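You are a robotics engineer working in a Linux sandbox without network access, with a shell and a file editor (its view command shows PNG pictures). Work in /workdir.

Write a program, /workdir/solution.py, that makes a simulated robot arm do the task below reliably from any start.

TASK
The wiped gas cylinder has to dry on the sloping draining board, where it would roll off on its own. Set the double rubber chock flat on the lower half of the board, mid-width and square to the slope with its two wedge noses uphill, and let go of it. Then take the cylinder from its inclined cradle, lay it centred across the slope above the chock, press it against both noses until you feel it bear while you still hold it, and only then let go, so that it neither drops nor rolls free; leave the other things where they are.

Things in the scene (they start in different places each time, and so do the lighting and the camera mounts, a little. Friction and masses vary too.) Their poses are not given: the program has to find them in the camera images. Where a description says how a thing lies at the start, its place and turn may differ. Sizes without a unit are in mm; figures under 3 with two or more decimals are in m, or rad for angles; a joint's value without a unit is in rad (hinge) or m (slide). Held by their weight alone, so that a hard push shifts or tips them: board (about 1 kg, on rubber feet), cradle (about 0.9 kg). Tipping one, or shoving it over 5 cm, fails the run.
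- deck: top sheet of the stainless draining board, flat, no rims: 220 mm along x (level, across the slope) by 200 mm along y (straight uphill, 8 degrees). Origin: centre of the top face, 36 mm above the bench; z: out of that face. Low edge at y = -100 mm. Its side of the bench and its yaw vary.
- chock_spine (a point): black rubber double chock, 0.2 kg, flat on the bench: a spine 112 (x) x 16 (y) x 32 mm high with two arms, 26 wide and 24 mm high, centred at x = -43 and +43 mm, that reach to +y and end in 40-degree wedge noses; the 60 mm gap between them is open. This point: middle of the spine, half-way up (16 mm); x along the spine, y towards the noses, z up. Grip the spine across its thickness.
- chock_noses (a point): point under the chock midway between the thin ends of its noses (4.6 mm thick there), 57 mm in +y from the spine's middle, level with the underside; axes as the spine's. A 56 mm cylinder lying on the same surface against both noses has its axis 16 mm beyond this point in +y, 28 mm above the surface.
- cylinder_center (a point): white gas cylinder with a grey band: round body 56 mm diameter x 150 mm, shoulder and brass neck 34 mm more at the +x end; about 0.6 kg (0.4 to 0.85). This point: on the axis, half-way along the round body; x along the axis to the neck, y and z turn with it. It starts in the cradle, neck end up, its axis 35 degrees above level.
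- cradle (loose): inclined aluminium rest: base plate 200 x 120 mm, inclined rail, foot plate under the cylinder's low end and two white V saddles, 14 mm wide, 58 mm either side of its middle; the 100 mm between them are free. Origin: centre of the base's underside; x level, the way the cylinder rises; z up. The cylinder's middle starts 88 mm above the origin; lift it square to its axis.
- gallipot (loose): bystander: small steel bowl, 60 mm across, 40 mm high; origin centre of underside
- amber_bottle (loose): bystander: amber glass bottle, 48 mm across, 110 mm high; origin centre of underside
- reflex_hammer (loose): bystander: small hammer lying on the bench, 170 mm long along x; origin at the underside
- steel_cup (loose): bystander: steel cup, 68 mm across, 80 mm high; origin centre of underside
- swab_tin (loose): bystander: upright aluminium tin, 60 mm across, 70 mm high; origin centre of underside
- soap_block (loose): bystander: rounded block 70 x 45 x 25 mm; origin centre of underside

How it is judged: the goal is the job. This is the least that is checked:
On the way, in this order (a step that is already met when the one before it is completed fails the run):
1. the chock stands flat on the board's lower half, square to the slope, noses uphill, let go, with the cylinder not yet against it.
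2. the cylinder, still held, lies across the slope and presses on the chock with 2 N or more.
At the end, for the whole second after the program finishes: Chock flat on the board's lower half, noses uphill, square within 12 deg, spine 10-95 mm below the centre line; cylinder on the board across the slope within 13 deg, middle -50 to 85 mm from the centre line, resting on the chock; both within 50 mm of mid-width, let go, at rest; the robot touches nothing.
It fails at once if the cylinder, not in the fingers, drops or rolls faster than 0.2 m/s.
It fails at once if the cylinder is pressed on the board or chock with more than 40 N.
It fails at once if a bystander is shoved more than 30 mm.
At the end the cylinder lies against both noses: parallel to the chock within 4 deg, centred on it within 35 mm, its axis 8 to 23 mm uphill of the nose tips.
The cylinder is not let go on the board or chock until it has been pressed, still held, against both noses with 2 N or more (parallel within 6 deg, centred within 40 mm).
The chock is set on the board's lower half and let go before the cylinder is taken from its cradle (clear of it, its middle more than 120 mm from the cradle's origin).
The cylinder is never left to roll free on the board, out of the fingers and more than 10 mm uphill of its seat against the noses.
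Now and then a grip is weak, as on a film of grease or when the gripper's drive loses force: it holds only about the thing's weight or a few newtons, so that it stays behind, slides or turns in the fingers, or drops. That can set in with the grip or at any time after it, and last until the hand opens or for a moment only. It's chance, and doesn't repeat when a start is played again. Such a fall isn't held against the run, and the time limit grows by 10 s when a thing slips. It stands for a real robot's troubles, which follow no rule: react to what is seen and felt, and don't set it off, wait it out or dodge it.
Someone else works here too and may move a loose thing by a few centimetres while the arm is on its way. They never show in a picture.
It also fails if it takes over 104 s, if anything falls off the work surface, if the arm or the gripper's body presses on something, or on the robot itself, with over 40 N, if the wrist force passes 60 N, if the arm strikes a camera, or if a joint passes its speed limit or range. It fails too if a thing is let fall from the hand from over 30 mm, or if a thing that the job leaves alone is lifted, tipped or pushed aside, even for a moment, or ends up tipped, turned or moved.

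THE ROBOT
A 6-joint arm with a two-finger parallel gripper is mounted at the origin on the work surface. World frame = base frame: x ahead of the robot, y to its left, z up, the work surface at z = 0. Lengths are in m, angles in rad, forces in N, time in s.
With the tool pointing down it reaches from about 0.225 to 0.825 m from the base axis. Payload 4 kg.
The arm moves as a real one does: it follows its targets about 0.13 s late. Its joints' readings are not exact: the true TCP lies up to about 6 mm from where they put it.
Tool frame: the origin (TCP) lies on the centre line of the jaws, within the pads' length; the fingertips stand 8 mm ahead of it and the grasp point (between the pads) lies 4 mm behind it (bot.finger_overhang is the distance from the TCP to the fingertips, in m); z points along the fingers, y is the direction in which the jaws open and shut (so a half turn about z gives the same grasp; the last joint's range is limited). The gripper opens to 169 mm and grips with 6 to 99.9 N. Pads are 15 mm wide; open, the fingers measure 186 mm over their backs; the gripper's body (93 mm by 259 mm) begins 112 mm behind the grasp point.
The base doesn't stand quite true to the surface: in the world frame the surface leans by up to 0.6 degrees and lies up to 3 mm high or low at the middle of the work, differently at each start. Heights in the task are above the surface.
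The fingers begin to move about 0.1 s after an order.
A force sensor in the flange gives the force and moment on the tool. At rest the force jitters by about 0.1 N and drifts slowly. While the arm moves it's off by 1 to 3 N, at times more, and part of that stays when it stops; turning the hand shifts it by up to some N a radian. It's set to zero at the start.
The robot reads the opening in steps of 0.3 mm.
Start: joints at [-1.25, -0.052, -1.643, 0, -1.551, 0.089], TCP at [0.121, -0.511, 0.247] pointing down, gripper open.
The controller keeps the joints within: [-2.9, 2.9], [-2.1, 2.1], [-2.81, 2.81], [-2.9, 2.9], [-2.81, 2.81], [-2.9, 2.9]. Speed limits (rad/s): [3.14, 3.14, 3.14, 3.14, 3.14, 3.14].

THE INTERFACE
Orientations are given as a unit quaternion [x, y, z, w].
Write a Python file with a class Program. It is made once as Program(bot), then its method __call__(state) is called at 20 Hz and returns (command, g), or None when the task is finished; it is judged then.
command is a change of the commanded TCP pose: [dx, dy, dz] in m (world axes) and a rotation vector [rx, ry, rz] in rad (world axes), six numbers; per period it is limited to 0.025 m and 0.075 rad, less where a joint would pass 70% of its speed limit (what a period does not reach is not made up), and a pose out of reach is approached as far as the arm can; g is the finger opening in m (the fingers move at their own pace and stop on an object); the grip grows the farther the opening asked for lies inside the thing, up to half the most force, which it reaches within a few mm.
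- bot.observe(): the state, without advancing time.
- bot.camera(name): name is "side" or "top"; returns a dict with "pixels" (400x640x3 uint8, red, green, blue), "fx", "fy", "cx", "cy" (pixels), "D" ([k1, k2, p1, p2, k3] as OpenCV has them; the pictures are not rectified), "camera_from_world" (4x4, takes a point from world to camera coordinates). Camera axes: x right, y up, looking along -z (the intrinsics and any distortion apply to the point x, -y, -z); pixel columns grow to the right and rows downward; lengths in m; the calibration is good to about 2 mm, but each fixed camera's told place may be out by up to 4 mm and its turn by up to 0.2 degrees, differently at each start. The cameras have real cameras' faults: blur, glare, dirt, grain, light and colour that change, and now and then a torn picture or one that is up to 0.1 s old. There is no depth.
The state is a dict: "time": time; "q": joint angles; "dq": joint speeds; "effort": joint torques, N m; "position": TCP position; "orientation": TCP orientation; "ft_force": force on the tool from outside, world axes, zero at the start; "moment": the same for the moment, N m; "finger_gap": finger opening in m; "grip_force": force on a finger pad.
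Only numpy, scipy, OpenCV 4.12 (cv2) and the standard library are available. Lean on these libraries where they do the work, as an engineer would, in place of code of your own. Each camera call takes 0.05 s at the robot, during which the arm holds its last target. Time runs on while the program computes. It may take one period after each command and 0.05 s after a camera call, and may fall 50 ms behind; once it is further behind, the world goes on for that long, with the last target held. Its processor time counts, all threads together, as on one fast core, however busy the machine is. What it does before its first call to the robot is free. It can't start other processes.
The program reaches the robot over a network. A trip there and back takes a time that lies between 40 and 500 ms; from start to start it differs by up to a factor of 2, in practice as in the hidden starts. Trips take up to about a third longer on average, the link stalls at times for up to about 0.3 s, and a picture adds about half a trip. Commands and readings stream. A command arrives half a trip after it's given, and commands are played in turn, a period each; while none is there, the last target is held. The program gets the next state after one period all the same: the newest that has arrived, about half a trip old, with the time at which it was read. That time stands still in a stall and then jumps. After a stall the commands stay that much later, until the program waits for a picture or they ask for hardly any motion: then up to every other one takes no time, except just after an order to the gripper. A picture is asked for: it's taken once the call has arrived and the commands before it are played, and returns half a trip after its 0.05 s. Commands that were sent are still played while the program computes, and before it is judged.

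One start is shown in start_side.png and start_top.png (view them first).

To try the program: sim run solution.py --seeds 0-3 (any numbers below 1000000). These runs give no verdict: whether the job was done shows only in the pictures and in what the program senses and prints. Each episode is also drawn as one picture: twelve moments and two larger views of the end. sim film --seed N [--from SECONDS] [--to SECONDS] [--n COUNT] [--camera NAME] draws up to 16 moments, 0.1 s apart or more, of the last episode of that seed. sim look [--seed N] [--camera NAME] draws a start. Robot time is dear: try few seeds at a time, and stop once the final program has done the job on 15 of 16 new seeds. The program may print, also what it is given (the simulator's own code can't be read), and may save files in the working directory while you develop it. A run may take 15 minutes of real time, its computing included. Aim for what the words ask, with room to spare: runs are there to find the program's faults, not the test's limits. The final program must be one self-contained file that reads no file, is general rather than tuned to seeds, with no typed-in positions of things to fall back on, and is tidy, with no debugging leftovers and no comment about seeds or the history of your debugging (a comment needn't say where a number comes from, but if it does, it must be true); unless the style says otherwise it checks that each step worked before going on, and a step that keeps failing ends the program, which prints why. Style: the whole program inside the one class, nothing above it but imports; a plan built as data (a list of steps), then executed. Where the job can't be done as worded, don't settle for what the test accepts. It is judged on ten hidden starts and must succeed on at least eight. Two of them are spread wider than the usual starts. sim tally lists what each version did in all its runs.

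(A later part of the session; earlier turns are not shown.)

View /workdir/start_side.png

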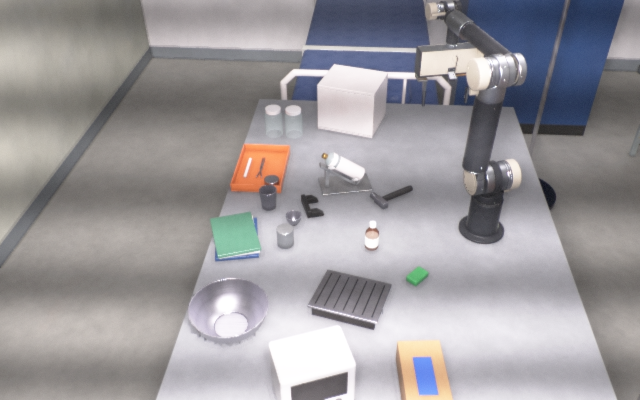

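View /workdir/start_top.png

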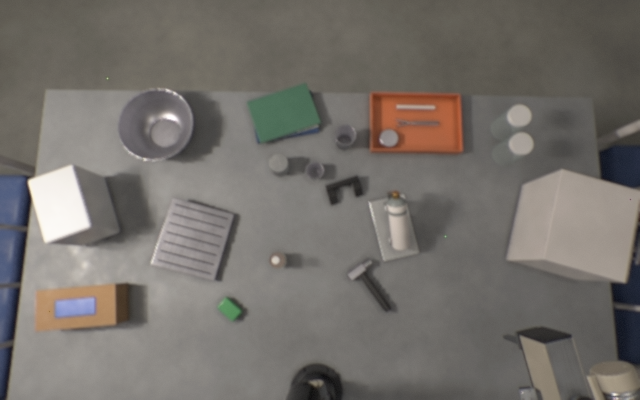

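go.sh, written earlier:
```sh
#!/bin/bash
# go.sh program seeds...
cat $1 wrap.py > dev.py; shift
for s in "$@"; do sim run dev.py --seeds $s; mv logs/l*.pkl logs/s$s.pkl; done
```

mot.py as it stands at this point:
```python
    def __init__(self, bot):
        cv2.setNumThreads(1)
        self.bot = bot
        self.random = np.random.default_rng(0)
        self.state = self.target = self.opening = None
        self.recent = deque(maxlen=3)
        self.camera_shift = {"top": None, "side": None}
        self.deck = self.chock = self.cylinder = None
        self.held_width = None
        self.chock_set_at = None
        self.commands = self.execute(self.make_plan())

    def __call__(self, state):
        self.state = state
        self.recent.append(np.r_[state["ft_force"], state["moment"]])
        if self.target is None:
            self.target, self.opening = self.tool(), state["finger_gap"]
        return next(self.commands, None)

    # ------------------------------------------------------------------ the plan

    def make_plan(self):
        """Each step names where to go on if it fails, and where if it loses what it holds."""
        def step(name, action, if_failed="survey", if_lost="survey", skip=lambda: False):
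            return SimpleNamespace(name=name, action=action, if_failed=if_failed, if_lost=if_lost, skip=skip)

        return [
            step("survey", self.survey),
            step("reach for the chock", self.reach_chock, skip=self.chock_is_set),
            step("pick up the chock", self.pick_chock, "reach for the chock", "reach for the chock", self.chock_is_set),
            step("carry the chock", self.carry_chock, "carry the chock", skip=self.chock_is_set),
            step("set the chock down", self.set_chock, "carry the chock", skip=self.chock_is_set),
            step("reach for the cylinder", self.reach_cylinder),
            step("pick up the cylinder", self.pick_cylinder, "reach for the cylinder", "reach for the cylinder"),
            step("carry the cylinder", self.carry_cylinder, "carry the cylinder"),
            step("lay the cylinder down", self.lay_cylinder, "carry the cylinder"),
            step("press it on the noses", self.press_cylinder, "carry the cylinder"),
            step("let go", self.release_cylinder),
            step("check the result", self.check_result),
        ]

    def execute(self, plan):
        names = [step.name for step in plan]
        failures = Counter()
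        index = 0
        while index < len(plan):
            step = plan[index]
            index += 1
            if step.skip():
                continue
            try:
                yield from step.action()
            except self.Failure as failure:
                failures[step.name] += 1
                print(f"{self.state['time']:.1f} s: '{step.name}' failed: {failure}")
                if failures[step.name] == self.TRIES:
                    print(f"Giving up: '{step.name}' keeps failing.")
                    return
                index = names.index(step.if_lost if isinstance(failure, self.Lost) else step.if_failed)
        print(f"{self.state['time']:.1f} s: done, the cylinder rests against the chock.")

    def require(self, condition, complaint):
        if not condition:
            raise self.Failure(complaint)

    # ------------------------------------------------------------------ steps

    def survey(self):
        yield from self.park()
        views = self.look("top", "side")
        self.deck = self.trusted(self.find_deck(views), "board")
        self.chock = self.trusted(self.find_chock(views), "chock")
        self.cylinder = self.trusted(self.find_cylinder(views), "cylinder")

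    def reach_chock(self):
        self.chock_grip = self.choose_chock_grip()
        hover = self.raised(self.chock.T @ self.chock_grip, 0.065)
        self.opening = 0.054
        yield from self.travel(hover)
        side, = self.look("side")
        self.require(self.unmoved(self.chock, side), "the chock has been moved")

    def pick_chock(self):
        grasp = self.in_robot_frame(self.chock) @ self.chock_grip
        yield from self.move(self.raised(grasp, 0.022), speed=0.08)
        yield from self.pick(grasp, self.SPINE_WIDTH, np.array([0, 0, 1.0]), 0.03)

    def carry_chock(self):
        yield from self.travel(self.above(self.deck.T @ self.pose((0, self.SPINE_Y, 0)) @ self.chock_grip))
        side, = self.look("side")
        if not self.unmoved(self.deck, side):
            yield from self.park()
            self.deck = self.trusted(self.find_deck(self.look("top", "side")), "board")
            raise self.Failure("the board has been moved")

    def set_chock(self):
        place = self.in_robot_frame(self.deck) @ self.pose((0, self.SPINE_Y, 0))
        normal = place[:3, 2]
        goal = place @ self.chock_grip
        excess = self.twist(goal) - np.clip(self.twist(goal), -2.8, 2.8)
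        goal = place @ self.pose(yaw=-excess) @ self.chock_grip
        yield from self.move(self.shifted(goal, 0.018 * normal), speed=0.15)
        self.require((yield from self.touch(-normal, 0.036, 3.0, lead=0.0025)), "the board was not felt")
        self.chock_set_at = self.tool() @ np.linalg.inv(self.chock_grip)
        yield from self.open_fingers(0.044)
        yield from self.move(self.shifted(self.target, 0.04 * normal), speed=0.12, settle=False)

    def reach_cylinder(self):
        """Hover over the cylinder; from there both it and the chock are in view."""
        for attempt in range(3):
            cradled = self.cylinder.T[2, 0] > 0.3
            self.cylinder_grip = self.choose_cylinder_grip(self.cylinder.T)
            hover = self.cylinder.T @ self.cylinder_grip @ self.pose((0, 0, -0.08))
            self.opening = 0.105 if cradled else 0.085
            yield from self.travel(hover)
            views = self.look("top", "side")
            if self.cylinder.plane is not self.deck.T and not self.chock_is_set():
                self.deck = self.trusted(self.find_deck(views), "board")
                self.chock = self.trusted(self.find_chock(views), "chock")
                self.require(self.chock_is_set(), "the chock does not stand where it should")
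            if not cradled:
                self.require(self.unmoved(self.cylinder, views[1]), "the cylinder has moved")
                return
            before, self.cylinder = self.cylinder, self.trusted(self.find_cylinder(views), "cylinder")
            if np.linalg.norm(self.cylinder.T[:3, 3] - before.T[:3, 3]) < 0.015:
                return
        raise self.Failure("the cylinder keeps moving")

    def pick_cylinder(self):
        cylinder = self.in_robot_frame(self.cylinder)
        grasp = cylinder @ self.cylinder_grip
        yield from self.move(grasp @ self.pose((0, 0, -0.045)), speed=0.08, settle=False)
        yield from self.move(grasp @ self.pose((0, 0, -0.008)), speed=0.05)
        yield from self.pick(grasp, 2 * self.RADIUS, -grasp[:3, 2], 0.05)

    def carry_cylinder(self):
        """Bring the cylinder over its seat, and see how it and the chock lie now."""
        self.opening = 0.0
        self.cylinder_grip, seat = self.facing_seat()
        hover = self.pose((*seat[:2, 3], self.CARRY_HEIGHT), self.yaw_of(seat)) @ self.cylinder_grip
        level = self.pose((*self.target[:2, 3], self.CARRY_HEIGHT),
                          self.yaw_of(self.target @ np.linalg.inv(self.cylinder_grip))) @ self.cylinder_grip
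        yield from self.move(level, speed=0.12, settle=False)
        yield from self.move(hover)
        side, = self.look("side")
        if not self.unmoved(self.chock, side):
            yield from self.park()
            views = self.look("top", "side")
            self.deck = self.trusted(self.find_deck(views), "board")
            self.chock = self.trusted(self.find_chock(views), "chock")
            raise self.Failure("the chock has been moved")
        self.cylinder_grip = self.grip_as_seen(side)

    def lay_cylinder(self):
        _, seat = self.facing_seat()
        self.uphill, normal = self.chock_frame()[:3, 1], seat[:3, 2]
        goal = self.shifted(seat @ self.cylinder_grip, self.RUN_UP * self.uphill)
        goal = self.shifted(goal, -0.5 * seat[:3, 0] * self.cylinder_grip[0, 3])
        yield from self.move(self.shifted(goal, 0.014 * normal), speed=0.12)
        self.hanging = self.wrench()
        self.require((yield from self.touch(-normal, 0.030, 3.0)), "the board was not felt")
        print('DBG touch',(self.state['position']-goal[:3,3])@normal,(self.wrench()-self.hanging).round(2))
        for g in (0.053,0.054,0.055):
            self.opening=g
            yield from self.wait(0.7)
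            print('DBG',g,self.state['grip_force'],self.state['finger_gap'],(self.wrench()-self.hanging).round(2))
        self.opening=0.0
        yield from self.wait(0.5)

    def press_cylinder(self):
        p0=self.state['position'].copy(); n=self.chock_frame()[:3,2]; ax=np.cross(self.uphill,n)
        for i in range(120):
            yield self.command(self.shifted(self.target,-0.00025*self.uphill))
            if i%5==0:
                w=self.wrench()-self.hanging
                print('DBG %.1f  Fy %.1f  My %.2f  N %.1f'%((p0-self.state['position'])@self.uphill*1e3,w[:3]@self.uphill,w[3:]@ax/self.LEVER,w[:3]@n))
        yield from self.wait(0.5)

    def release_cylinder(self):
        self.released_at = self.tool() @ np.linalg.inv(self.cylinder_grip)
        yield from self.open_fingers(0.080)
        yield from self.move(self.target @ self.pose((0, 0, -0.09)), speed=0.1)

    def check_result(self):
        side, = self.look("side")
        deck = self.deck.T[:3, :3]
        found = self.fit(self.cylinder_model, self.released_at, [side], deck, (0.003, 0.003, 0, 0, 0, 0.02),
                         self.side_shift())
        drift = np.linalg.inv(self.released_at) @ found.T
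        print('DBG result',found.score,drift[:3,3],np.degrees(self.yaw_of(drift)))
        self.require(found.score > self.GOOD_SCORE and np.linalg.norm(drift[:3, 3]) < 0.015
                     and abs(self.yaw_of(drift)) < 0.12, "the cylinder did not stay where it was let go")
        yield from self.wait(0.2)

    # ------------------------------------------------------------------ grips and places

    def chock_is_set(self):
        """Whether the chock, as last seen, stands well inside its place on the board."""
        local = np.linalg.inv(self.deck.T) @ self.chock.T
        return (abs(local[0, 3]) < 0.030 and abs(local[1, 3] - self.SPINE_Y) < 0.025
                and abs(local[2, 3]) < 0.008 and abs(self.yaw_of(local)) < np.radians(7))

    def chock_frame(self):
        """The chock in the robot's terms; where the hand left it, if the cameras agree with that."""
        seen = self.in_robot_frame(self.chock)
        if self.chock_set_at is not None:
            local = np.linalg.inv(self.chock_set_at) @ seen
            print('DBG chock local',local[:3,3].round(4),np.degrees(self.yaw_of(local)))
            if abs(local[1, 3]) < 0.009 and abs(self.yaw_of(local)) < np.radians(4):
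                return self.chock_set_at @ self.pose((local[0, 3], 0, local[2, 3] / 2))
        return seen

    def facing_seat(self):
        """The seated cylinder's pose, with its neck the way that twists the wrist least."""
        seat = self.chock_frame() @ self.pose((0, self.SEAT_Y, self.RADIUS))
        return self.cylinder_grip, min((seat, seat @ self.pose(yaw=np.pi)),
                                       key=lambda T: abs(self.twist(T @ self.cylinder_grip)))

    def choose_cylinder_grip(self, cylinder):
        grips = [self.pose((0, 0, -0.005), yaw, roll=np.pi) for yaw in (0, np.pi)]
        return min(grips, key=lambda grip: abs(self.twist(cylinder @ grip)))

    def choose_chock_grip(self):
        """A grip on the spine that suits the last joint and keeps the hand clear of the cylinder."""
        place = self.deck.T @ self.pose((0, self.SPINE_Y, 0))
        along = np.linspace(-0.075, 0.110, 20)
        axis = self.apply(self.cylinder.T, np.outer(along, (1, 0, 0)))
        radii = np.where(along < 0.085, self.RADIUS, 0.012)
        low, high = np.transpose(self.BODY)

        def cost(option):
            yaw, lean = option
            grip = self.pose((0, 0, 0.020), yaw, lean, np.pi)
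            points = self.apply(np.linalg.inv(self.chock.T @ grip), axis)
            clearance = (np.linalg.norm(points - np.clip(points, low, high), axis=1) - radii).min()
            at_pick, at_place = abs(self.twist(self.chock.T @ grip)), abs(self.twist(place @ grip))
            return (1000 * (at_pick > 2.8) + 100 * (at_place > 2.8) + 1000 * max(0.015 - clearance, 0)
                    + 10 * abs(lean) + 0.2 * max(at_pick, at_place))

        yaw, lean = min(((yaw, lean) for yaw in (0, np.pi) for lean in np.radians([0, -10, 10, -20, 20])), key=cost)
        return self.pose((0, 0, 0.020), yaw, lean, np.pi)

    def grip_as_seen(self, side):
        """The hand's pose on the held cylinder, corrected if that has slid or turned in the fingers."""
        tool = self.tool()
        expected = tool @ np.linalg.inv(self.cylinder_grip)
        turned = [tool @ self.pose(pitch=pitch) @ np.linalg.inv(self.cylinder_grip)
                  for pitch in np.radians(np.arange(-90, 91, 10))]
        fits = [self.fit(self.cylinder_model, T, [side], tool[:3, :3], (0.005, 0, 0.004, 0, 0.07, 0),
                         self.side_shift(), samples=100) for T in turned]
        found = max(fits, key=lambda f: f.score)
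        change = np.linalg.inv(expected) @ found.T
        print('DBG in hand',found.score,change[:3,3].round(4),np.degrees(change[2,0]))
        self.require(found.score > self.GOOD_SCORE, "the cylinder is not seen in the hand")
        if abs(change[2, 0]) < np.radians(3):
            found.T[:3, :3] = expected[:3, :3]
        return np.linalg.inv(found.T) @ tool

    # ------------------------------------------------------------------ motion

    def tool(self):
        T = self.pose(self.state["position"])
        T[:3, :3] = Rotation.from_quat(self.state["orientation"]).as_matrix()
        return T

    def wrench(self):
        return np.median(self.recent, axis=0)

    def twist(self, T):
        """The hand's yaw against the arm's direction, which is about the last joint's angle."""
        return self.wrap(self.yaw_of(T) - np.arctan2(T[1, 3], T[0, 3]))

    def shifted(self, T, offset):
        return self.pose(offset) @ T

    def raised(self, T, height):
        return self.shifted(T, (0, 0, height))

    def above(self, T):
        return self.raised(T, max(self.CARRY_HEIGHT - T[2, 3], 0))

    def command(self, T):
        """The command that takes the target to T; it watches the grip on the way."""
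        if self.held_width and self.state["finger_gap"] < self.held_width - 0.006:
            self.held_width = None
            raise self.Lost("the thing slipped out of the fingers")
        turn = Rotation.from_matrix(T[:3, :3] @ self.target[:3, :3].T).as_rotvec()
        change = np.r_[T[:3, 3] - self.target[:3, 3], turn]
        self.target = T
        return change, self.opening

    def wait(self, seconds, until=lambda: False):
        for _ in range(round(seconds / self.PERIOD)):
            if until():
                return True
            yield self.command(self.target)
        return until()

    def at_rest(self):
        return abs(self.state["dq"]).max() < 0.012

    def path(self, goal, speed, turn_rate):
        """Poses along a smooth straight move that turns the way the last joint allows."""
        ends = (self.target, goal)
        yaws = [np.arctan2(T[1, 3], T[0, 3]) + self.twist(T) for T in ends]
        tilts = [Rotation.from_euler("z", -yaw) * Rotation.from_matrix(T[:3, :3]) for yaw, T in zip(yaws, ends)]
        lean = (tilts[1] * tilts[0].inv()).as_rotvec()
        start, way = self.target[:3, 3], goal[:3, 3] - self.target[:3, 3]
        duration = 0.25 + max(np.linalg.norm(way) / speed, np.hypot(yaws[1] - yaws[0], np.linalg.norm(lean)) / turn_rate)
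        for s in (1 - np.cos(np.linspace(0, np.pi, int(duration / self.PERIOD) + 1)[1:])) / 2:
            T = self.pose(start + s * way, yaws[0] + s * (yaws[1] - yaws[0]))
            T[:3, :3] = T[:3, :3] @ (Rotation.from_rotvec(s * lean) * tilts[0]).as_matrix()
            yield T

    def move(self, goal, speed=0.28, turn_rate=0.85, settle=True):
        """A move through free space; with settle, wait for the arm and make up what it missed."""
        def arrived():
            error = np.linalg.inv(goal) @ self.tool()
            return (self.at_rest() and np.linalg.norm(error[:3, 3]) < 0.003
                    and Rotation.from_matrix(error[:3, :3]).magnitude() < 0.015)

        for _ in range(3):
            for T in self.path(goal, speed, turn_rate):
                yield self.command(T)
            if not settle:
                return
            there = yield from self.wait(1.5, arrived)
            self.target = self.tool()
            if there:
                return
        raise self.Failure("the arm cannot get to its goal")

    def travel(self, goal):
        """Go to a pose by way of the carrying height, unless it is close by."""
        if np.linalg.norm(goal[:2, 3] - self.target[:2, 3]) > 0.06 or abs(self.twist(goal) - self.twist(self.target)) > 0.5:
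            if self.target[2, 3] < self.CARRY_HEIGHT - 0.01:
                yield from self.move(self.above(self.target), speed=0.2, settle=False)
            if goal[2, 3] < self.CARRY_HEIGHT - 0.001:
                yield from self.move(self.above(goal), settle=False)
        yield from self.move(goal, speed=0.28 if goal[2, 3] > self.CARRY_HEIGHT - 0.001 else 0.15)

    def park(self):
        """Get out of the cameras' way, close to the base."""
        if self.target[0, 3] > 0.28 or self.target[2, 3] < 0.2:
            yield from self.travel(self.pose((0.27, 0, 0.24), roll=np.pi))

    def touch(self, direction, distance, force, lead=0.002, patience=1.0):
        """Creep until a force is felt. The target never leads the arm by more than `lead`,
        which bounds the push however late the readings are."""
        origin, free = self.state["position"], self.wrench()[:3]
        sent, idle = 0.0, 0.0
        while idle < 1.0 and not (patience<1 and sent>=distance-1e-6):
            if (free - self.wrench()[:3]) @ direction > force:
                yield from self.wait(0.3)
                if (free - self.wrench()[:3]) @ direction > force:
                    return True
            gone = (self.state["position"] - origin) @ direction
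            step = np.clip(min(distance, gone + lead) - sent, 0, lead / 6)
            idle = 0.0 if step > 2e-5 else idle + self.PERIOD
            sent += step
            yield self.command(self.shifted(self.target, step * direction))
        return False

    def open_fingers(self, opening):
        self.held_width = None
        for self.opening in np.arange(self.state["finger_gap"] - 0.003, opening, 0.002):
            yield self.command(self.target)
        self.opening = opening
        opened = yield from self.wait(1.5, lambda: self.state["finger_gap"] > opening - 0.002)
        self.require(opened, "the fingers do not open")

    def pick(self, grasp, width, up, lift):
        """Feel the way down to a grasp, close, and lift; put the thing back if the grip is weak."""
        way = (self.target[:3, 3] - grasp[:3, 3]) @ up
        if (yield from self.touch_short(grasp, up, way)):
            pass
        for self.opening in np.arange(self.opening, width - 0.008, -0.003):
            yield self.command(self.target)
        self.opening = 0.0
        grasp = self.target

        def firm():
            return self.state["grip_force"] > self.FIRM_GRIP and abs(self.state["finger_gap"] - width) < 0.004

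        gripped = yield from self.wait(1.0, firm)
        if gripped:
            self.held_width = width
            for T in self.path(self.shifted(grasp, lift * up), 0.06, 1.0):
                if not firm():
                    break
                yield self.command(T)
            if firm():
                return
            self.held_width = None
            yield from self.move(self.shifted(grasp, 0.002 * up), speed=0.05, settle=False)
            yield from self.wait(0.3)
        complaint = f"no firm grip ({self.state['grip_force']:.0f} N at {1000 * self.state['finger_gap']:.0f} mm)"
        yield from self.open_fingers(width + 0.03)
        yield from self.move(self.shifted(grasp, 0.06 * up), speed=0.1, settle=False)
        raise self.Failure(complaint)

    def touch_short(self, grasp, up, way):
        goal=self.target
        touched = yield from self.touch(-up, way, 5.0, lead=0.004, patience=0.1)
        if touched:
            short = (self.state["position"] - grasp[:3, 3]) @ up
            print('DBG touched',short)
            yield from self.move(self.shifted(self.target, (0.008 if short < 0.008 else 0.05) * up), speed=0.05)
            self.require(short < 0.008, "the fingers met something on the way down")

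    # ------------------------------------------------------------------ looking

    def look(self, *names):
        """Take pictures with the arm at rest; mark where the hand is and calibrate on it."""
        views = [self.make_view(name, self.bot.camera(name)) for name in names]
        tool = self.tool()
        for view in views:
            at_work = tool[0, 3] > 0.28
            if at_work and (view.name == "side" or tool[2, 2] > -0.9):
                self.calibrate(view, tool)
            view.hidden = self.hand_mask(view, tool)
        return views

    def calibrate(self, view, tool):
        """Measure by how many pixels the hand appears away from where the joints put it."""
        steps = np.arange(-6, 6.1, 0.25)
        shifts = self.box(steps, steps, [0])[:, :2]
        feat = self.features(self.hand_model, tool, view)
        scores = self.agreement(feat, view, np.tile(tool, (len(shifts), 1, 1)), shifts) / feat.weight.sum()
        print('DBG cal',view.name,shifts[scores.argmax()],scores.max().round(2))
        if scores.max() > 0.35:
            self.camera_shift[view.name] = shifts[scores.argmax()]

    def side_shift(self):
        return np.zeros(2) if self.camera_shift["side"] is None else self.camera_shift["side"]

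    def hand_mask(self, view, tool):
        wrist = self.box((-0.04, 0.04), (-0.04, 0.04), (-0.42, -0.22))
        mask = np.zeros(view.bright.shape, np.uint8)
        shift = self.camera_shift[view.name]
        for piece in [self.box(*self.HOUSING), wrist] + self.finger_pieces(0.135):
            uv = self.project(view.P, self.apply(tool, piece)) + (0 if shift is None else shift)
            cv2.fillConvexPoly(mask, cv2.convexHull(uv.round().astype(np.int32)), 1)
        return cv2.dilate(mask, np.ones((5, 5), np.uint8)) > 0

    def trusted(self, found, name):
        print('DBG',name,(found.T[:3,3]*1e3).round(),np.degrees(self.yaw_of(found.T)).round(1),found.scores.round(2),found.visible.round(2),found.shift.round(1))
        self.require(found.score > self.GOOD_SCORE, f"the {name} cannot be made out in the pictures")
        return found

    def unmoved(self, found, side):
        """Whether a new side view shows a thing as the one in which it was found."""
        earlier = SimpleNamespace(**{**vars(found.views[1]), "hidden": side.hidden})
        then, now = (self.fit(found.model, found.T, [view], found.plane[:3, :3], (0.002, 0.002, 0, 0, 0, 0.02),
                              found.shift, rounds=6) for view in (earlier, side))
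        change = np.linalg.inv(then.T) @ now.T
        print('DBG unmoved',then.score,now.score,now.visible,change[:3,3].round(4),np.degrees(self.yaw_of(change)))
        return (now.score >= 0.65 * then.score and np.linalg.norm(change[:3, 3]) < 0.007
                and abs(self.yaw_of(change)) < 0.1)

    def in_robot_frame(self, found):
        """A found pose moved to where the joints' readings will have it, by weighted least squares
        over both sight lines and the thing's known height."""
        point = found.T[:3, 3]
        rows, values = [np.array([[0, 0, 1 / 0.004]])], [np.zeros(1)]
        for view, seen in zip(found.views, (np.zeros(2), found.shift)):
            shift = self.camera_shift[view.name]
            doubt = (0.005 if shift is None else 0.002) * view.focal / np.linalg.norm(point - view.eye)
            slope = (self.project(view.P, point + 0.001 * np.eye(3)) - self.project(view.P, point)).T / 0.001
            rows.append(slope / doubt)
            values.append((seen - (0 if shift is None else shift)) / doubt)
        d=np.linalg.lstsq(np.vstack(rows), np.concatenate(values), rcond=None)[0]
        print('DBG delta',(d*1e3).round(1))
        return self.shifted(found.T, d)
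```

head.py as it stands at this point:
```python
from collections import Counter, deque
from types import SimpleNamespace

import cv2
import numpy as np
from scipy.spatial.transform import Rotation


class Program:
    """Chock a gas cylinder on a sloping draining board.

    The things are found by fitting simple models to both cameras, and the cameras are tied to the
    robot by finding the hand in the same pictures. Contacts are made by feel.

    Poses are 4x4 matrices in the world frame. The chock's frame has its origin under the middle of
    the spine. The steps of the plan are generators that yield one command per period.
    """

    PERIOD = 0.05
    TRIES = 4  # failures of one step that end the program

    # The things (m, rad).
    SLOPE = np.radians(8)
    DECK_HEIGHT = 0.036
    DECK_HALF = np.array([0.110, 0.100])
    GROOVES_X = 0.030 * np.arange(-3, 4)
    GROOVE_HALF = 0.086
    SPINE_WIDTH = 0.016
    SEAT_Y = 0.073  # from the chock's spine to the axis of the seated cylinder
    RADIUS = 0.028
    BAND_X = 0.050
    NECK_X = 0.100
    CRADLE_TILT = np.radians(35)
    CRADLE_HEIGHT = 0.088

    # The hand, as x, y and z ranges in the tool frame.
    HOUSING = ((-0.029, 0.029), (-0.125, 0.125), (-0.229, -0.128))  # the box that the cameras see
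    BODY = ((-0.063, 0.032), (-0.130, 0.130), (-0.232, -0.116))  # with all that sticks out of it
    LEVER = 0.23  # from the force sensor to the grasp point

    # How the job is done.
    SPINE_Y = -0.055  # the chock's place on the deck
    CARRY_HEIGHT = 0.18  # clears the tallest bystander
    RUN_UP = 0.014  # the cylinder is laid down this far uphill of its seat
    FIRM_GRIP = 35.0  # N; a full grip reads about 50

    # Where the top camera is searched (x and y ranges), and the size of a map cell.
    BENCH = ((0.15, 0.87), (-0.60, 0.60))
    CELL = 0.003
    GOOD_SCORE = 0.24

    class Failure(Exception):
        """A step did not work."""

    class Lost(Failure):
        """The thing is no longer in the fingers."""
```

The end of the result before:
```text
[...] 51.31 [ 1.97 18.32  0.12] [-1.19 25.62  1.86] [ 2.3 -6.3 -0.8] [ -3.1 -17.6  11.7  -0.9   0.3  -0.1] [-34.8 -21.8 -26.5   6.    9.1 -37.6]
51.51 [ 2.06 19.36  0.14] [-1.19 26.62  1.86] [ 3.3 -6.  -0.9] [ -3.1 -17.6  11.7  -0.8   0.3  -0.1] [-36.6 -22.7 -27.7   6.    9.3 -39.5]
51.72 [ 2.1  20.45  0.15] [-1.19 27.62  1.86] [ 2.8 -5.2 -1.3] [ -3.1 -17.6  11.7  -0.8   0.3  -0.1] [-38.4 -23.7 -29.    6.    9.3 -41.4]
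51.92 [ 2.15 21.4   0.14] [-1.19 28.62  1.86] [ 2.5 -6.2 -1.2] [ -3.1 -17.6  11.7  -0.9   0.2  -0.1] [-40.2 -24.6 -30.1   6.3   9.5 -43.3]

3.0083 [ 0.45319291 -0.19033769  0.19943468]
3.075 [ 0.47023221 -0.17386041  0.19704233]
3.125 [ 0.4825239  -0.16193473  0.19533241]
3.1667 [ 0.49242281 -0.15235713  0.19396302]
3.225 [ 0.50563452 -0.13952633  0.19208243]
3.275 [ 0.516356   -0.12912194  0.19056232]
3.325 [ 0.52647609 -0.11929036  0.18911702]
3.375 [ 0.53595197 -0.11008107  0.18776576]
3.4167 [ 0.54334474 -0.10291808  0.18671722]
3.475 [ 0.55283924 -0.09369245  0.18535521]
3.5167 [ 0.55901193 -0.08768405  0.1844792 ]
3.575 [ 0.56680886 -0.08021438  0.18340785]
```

```bash
cd /workdir; python3 - <<'E'
s=open('mot.py').read()
def rep(a,b,new):
    global s
    i=s.index(a); j=s.index(b,i); s=s[:i]+new+s[j:]
s=s.replace('''            step("press it on the noses", self.press_cylinder, "carry the cylinder"),
''','''            step("press it on the noses", self.press_cylinder, "press it on the noses"),
''')
rep("    def survey(","    def reach_chock",'''    def survey(self):
        yield from self.park()
        views = self.look("top", "side")
        self.locate_board_and_chock(views)
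        self.cylinder = self.trusted(self.find_cylinder(views), "cylinder")

''')
rep("    def pick_chock(","    def carry_chock",'''    def pick_chock(self):
        grasp = self.in_robot_frame(self.chock) @ self.chock_grip
        yield from self.move(self.raised(grasp, 0.020), speed=0.08)
        yield from self.pick(0.020, self.SPINE_WIDTH, self.UP, 0.04 * self.UP)

''')
rep("    def reach_cylinder(","    def carry_cylinder",'''    def reach_cylinder(self):
        """Hover over the cylinder; from there the board is in view too."""
        self.cylinder_grip = self.choose_cylinder_grip()
        self.opening = 0.100 if self.cradled() else 0.084
        yield from self.travel(self.cylinder.T @ self.cylinder_grip @ self.pose((0, 0, -0.075)))
        views = self.look("top", "side")
        if not self.chock_is_set():
            self.locate_board_and_chock(views)
            self.require(self.chock_is_set(), "the chock does not stand where it should")
        self.require(self.unmoved(self.cylinder, views[1]), "the cylinder has been moved")

    def pick_cylinder(self):
        """Lift square to the axis, but a little towards the neck so as not to drag on the foot plate."""
        cylinder = self.in_robot_frame(self.cylinder)
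        up, feel = cylinder[:3, 2], 0.008 if self.cradled() else 0.036
        grasp = cylinder @ self.cylinder_grip
        yield from self.move(self.shifted(grasp, 0.048 * up), speed=0.08, settle=False)
        yield from self.move(self.shifted(grasp, feel * up), speed=0.05)
        yield from self.pick(feel, 2 * self.RADIUS, up, 0.05 * up + 0.008 * self.cradled() * cylinder[:3, 0])

''')
rep("    def carry_cylinder(","    def release_cylinder",'''    def carry_cylinder(self):
        """Bring the cylinder over its seat, and see how it and the chock lie now."""
        def level(position, T):
            return self.pose((*position[:2], self.CARRY_HEIGHT), self.yaw_of(T)) @ self.cylinder_grip

        held, seat = self.target @ np.linalg.inv(self.cylinder_grip), self.seat_pose()
        yield from self.move(level(held[:3, 3], held), speed=0.12, settle=False)
        yield from self.move(level(seat[:3, 3], seat))
        side, = self.look("side")
        if not self.unmoved(self.chock, side):
            yield from self.park()
            self.locate_board_and_chock(self.look("top", "side"))
            raise self.Failure("the chock has been moved")
        self.cylinder_grip = self.grip_as_seen(side)

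    def lay_cylinder(self):
        self.seat = self.chock_frame() @ self.pose((0, self.SEAT_Y, self.RADIUS))
        uphill, normal = self.seat[:3, 1], self.seat[:3, 2]
        cylinder = self.seat_pose() @ self.pose((-self.cylinder_grip[0, 3] / 2, 0, 0))  # finger stays in the gap
        goal = self.shifted(cylinder @ self.cylinder_grip, self.RUN_UP * uphill)
        self.seat[:3, 3] = goal[:3, 3] - self.RUN_UP * uphill
        yield from self.move(self.shifted(goal, 0.012 * normal), speed=0.12)
        self.hanging = self.force()
        self.require((yield from self.touch(-normal, 0.028, 3.0)), "the board was not felt")
        print('DBG touch',self.from_seat()*1e3,(self.force()-self.hanging).round(2))

    def press_cylinder(self):
        """Pushed along the board, the light chock just slides, which squares it to the cylinder.
        To make it bear, the cylinder is then pressed on the noses from above and led down them."""
        uphill, normal = self.seat[:3, 1], self.seat[:3, 2]
        snug = min(self.from_seat()[1], 0) - 0.004
        yield from self.slide(-0.008 * uphill, lambda: self.from_seat()[1] < snug, 6.0)
        yield from self.wait(0.5)
        _, foot, board = self.from_seat()
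        print('DBG snug',self.from_seat()*1e3,self.load())

        yield from self.move(self.shifted(self.tool(), 0.007 * normal), speed=0.03, settle=False)
        yield from self.move(self.shifted(self.target, -0.003 * uphill), speed=0.03)
        print('DBG lifted',self.from_seat()*1e3,self.load())
        if self.load() > 3.0:
            yield from self.release_cylinder()
            raise self.Lost("the cylinder slid in the fingers")
        self.hanging = self.force()
        borne = []

        def on_board():
            height = self.from_seat()[2] - board
            borne.append(self.load() * (height > 0.0005))
            if len(borne)%4==0: print('DBG   ',(self.from_seat()*1e3).round(2),((self.force()-self.hanging)@self.seat[:3,:3]).round(1))
            return height < 0.0002

        yield from self.touch(-normal, 0.012, 3.0, watch=on_board)
        landed = yield from self.slide(0.003 * uphill, on_board, 4.0)
        foot = self.from_seat()[1]
        yield from self.wait(0.4)
        yield from self.slide(-0.005 * uphill, lambda: self.from_seat()[1] < foot + 0.0003, 2.0)
        yield from self.wait(0.4)
        print('DBG seated',self.from_seat()*1e3,self.load(),foot)
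        self.require(max(borne) > self.BEARING, "the noses were not felt to bear")
        self.require(landed, "the cylinder does not come down on the board")
        print(f"The noses bore {max(borne):.0f} N.")

''')
s=s.replace("_, foot, board = self.from_seat()","board = self.from_seat()[2]")
rep("    def facing_seat","    def choose_chock_grip",'''    def cradled(self):
        return self.cylinder.T[2, 0] > np.sin(self.CRADLE_TILT) / 2

    def seat_pose(self):
        """The seated cylinder's pose, with its neck the way that twists the wrist least."""
        seat = self.chock_frame() @ self.pose((0, self.SEAT_Y, self.RADIUS))
        return min((seat, seat @ self.pose(yaw=np.pi)), key=lambda T: abs(self.twist(T @ self.cylinder_grip)))

    def from_seat(self):
        """Where the hand is (across, uphill, up) from its place with the cylinder seated."""
        return (self.state["position"] - self.seat[:3, 3]) @ self.seat[:3, :3]

    def load(self):
        """The force with which the held cylinder presses towards the board."""
        return (self.force() - self.hanging) @ self.seat[:3, 2]

    def choose_cylinder_grip(self):
        grips = [self.pose((0.003, 0, -0.005), yaw, roll=np.pi) for yaw in (0, np.pi)]
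        return min(grips, key=lambda grip: abs(self.twist(self.cylinder.T @ grip)))

''')
s=s.replace('np.r_[state["ft_force"], state["moment"]]','state["ft_force"]').replace("def wrench(","def force(")
rep("    def touch(","    def open_fingers",'''    def touch(self, direction, distance, force, lead=0.002, patience=0.8, watch=lambda: None):
        """Creep until a force is felt, and tell whether it was. The target never leads the arm by
        more than `lead`, which bounds the push however late the readings are."""
        def felt():
            watch()
            return (free - self.force()) @ direction > force

        origin, free = self.state["position"], self.force()
        sent, idle = 0.0, 0.0
        while idle < (patience if sent > distance - 1e-6 else 1.0):
            if felt() and not (yield from self.wait(0.2, lambda: not felt())):
                return True
            gone = (self.state["position"] - origin) @ direction
            step = np.clip(min(distance, gone + lead) - sent, 0, lead / 6)
            idle = 0.0 if step > 2e-5 else idle + self.PERIOD
            sent += step
            yield self.command(self.shifted(self.target, step * direction))
        return False

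    def slide(self, velocity, until, seconds):
        """Move the held cylinder along the slope while keeping it lightly pressed down."""
        normal = self.seat[:3, 2]
        depth = 0.001
        for _ in range(round(seconds / self.PERIOD)):
            if until():
                break
            depth = np.clip(depth + 1e-5 * (self.PRESS - self.load()), -0.001, 0.002)
            sink = (self.target[:3, 3] - self.state["position"]) @ normal + depth
            yield self.command(self.shifted(self.target, velocity * self.PERIOD - sink * normal))
        lead = self.target[:3, 3] - self.state["position"]
        yield self.command(self.shifted(self.target, (lead @ normal) * normal - lead))
        return until()

''')
rep("    def pick(","    # ------------------------------------------------------------------ looking",'''    def pick(self, depth, width, up, lift):
        """Feel the last of the way down, close, and lift; put the thing back if the grip is weak."""
        def firm():
            return self.state["grip_force"] > self.FIRM_GRIP and abs(self.state["finger_gap"] - width) < 0.004

        start = self.target
        if (yield from self.touch(-up, depth, 5.0, lead=0.0035, patience=0.05)):
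            short = depth - (start[:3, 3] - self.state["position"]) @ up
            yield from self.move(self.shifted(self.tool(), (0.006 if short < 0.006 else 0.05) * up), speed=0.05)
            self.require(short < 0.006, "the fingers met something on the way down")
        for self.opening in np.arange(self.opening, width - 0.008, -0.003):
            yield self.command(self.target)
        self.opening = 0.0
        grasp = self.target
        if (yield from self.wait(1.0, firm)):
            self.held_width = width
            for T in self.path(self.shifted(grasp, lift), 0.05, 1.0):
                yield self.command(T)
                if not firm():
                    break
            else:
                return
            yield from self.wait(0.7)
            way = grasp[:3, 3] - self.target[:3, 3]
            yield from self.touch(way / np.linalg.norm(way), np.linalg.norm(way), 12.0, lead=0.0035)
        complaint = f"no firm grip ({self.state['grip_force']:.0f} N at {1000 * self.state['finger_gap']:.0f} mm)"
        yield from self.open_fingers(width + 0.026)
        yield from self.move(self.shifted(grasp, 0.06 * up), speed=0.1, settle=False)
        raise self.Failure(complaint)

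''')
rep("    def trusted(","    def unmoved",'''    def trusted(self, found, name, least=GOOD_SCORE):
        print('DBG',name,(found.T[:3,3]*1e3).round(),np.degrees(self.yaw_of(found.T)).round(1),found.scores.round(2),found.visible.round(2),found.shift.round(1))
        self.require(found.score > least, f"the {name} cannot be made out in the pictures")
        return found

    def locate_board_and_chock(self, views):
        self.deck = self.trusted(self.find_deck(views), "board", self.GOOD_SCORE / 2)  # it may be half covered
        self.chock = self.trusted(self.find_chock(views), "chock")

''')
s=s.replace('''            self.deck = self.trusted(self.find_deck(self.look("top", "side")), "board")
''','''            self.deck = self.trusted(self.find_deck(self.look("top", "side")), "board")
''')
open('mot.py','w').write(s)
s=open('head.py').read()
s=s.replace("    LEVER = 0.23  # from the force sensor to the grasp point\n","").replace("SPINE_Y = -0.055","SPINE_Y = -0.042").replace("RUN_UP = 0.014","RUN_UP = 0.010").replace("GOOD_SCORE = 0.24","GOOD_SCORE = 0.2")
s=s.replace("    FIRM_GRIP","    PRESS = 10.0  # N with which the cylinder is kept down\n    BEARING = 5.0  # N that the noses must be felt to take\n    FIRM_GRIP").replace("    TRIES","    UP = np.array([0.0, 0.0, 1.0])\n    TRIES")
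open('head.py','w').write(s)
E
cat head.py mot.py vis.py > v1.py; ./go.sh v1.py 0 16 | grep -v delta
```

```text
seed 0: ran (60.93 s, 1.63 s of it while the program computed)
  peaks (forces smoothed over 0.04 s; joint_speed as a share of its limit): {'wrist_N': 14.56, 'joint_speed': 0.59}
  printed:
    DBG board [514. 298.  36.] -13.9 [0.33 0.46] [1. 1.] [ 2.8 -0.5]
    DBG chock [501. -37.   0.] 49.9 [0.27 0.52] [1. 1.] [1.8 1. ]
    DBG cylinder [ 552. -281.   88.] 22.8 [0.39 0.51] [1. 1.] [2. 1.]
    DBG cal side [1.75 0.  ] 0.57
    DBG unmoved 0.5256409041689997 0.5216540827272216 [0.85964912] [-0.0001 -0.      0.    ] 0.3008361346782621
    DBG cal side [0.5  0.25] 0.47
    DBG unmoved 0.46165021412833485 0.4653564330427101 [1.] [-0.0001  0.0005 -0.0001] -0.10210068117762704
    DBG cal top [1.5 2. ] 0.45
    DBG cal side [3.   0.75] 0.52
    DBG board [514. 299.  36.] -14.1 [0.2  0.29] [1. 1.] [ 2.8 -0.3]
    DBG chock [502. 253.  29.] -13.9 [0.18 0.29] [1. 1.] [2.3 0.5]
    DBG unmoved 0.5124524610555448 0.5185895806181889 [0.95625] [-0.0001  0.0001  0.    ] -0.1531661855871954
    DBG chock local [0.0071 0.0019 0.0023] -0.21206236523935051
    DBG cal side [0.25 0.25] 0.47
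    DBG unmoved 0.2764195723932865 0.27680424136852616 [0.88405797] [-0.0103  0.0013  0.    ] -6.8428226528654745
    DBG board [514. 299.  36.] -13.9 [0.2  0.28] [1. 1.] [ 2.8 -0.5]
    DBG chock [503. 253.  29.] -14.2 [0.18 0.29] [1. 1.] [2.6 0.7]
    38.9 s: 'carry the cylinder' failed: the chock has been moved
    DBG chock local [0.0024 0.0008 0.0016] -0.5596075417624685
    DBG cal side [0.5  0.25] 0.47
    DBG unmoved 0.27102935937974926 0.27403200468115924 [0.91304348] [0.0011 0.0005 0.    ] 1.07828084761645
    DBG in hand 0.6075043929323302 [-0.004   0.      0.0012] 1.752376999307024
    DBG chock local [0.0028 0.001  0.0015] -0.5596075417624685
    DBG chock local [0.0028 0.001  0.0015] -0.5596075417624685
    DBG touch [ 1.467914   10.34053863  1.34005016] [-2.77 -1.29 10.97]
    DBG snug [ 0.57030508 -8.1144693   1.24024828] 9.93829566203879
    DBG lifted [ 1.23577594 -9.66703917  8.72786692] -0.11262056862875913
    DBG    [  1.12 -10.49   8.4 ] [ 0.2 -0.1 -0.5]
    DBG    [  0.63 -11.26   7.71] [-0.4 -0.1 -0.6]
    DBG    [  0.62 -11.28   7.09] [-0.2 -0.1 -1. ]
    DBG    [  0.99 -11.07   6.26] [-0.2 -0.4 -0. ]
    DBG    [  0.85 -11.43   4.49] [ 0.6  0.3 -0.3]
    DBG    [  1.08 -11.13   3.71] [0.5 0.5 2.4]
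    DBG    [  1.22 -10.58   3.2 ] [-0.4  1.6  5.8]
    DBG    [  1.34 -10.1    2.69] [-1.1  2.6 10.7]
    DBG    [ 1.4  -9.75  2.37] [-0.9  3.2 13.6]
    DBG    [ 1.39 -9.73  2.26] [-0.2  2.6 14.7]
    DBG    [ 1.38 -9.2   1.8 ] [ 0.1  2.6 15.1]
    DBG    [ 1.36 -8.94  1.32] [ 0.7  2.1 15.3]
    DBG seated [  1.54320564 -10.04282509   0.22996841] 14.296616010622541 -0.008834730764806903
    The noses bore 15 N.
    DBG cal side [1.  0.5] 0.47
    DBG result 0.6333983697239003 [ 1.32865940e-03 -5.11383704e-03  1.58434118e-05] 0.6645056124798199
    59.4 s: done, the cylinder rests against the chock.
seed 0 drawn, picture: /workdir/pics/film_28_0.png
1 run
seed 16: stopped at 104.01 s: out of time (104.01 s, 1.62 s of it while the program computed)
  peaks (forces smoothed over 0.04 s; joint_speed as a share of its limit): {'wrist_N': 11.09, 'joint_speed': 0.7}; upsets: ['chock was moved 20 mm at 2.9 s']
  printed:
    DBG board [ 545. -417.   36.] -4.6 [0.38 0.34] [1. 1.] [-2.5 -1.4]
    DBG chock [578. -61.   0.] 157.9 [0.41 0.54] [1. 1.] [-2.6 -0.7]
    DBG cylinder [526. 319.  88.] -3.0 [0.35 0.52] [1. 1.] [-2.1 -1.3]
    DBG cal side [-1.5  -1.75] 0.44
    DBG unmoved 0.5343045327906492 0.5358626675352752 [0.98181818] [-0.0174 -0.0035  0.    ] 4.150682769632587
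    4.8 s: 'reach for the chock' failed: the chock has been moved
    DBG board [ 544. -417.   36.] -4.5 [0.38 0.34] [1. 1.] [-2.5 -1.4]
    DBG chock [596. -65.   0.] 157.8 [0.38 0.55] [1. 1.] [-3.2 -0.6]
    DBG cylinder [526. 319.  88.] -2.9 [0.35 0.52] [1. 1.] [-2.1 -1.3]
    DBG cal side [-1.5  -1.25] 0.44
    DBG unmoved 0.5513957891716372 0.5530080651893463 [0.89090909] [-0.0004  0.0001  0.    ] -0.0934215218833138
    DBG cal side [-1.5 -1.5] 0.59
    DBG unmoved 0.33889191352162595 0.3349913794549238 [1.] [ 0.     -0.0001  0.    ] -0.2048940123356489
    DBG cal top [2.25 2.75] 0.48
    DBG cal side [-0.75 -1.5 ] 0.6
    DBG board [ 545. -416.   36.] -4.4 [0.18 0.1 ] [1. 1.] [-2.6 -1.2]
    DBG chock [ 538. -463.   29.] -5.5 [0.45 0.44] [1. 1.] [-2.8 -0.6]
    DBG unmoved 0.5317721786682081 0.5260913158382555 [0.92708333] [-0.0002  0.0006  0.0002] -0.4722519729272966
    DBG chock local [ 0.0023  0.0013 -0.0013] -1.003903922834054
    DBG cal side [-1.5 -1. ] 0.53
    DBG unmoved 0.44100226690995536 0.44870918335267274 [1.] [-0.0001  0.0001  0.    ] -0.305778094554719
    DBG in hand 0.4667069153954122 [0.0157 0.     0.0235] 57.29544256606772
    DBG chock local [0.0006 0.002  0.0008] -1.003903922834054
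    DBG chock local [0.0006 0.002  0.0008] -1.003903922834054
    56.2 s: 'lay the cylinder down' failed: the arm cannot get to its goal
    DBG chock local [0.0006 0.002  0.0008] -1.003903922834054
    75.8 s: 'carry the cylinder' failed: the arm cannot get to its goal
    DBG chock local [0.0006 0.002  0.0008] -1.003903922834054
    97.4 s: 'carry the cylinder' failed: the arm cannot get to its goal
    DBG chock local [0.0006 0.002  0.0008] -1.003903922834054
seed 16 drawn, picture: /workdir/pics/film_29_16.png
1 run
```

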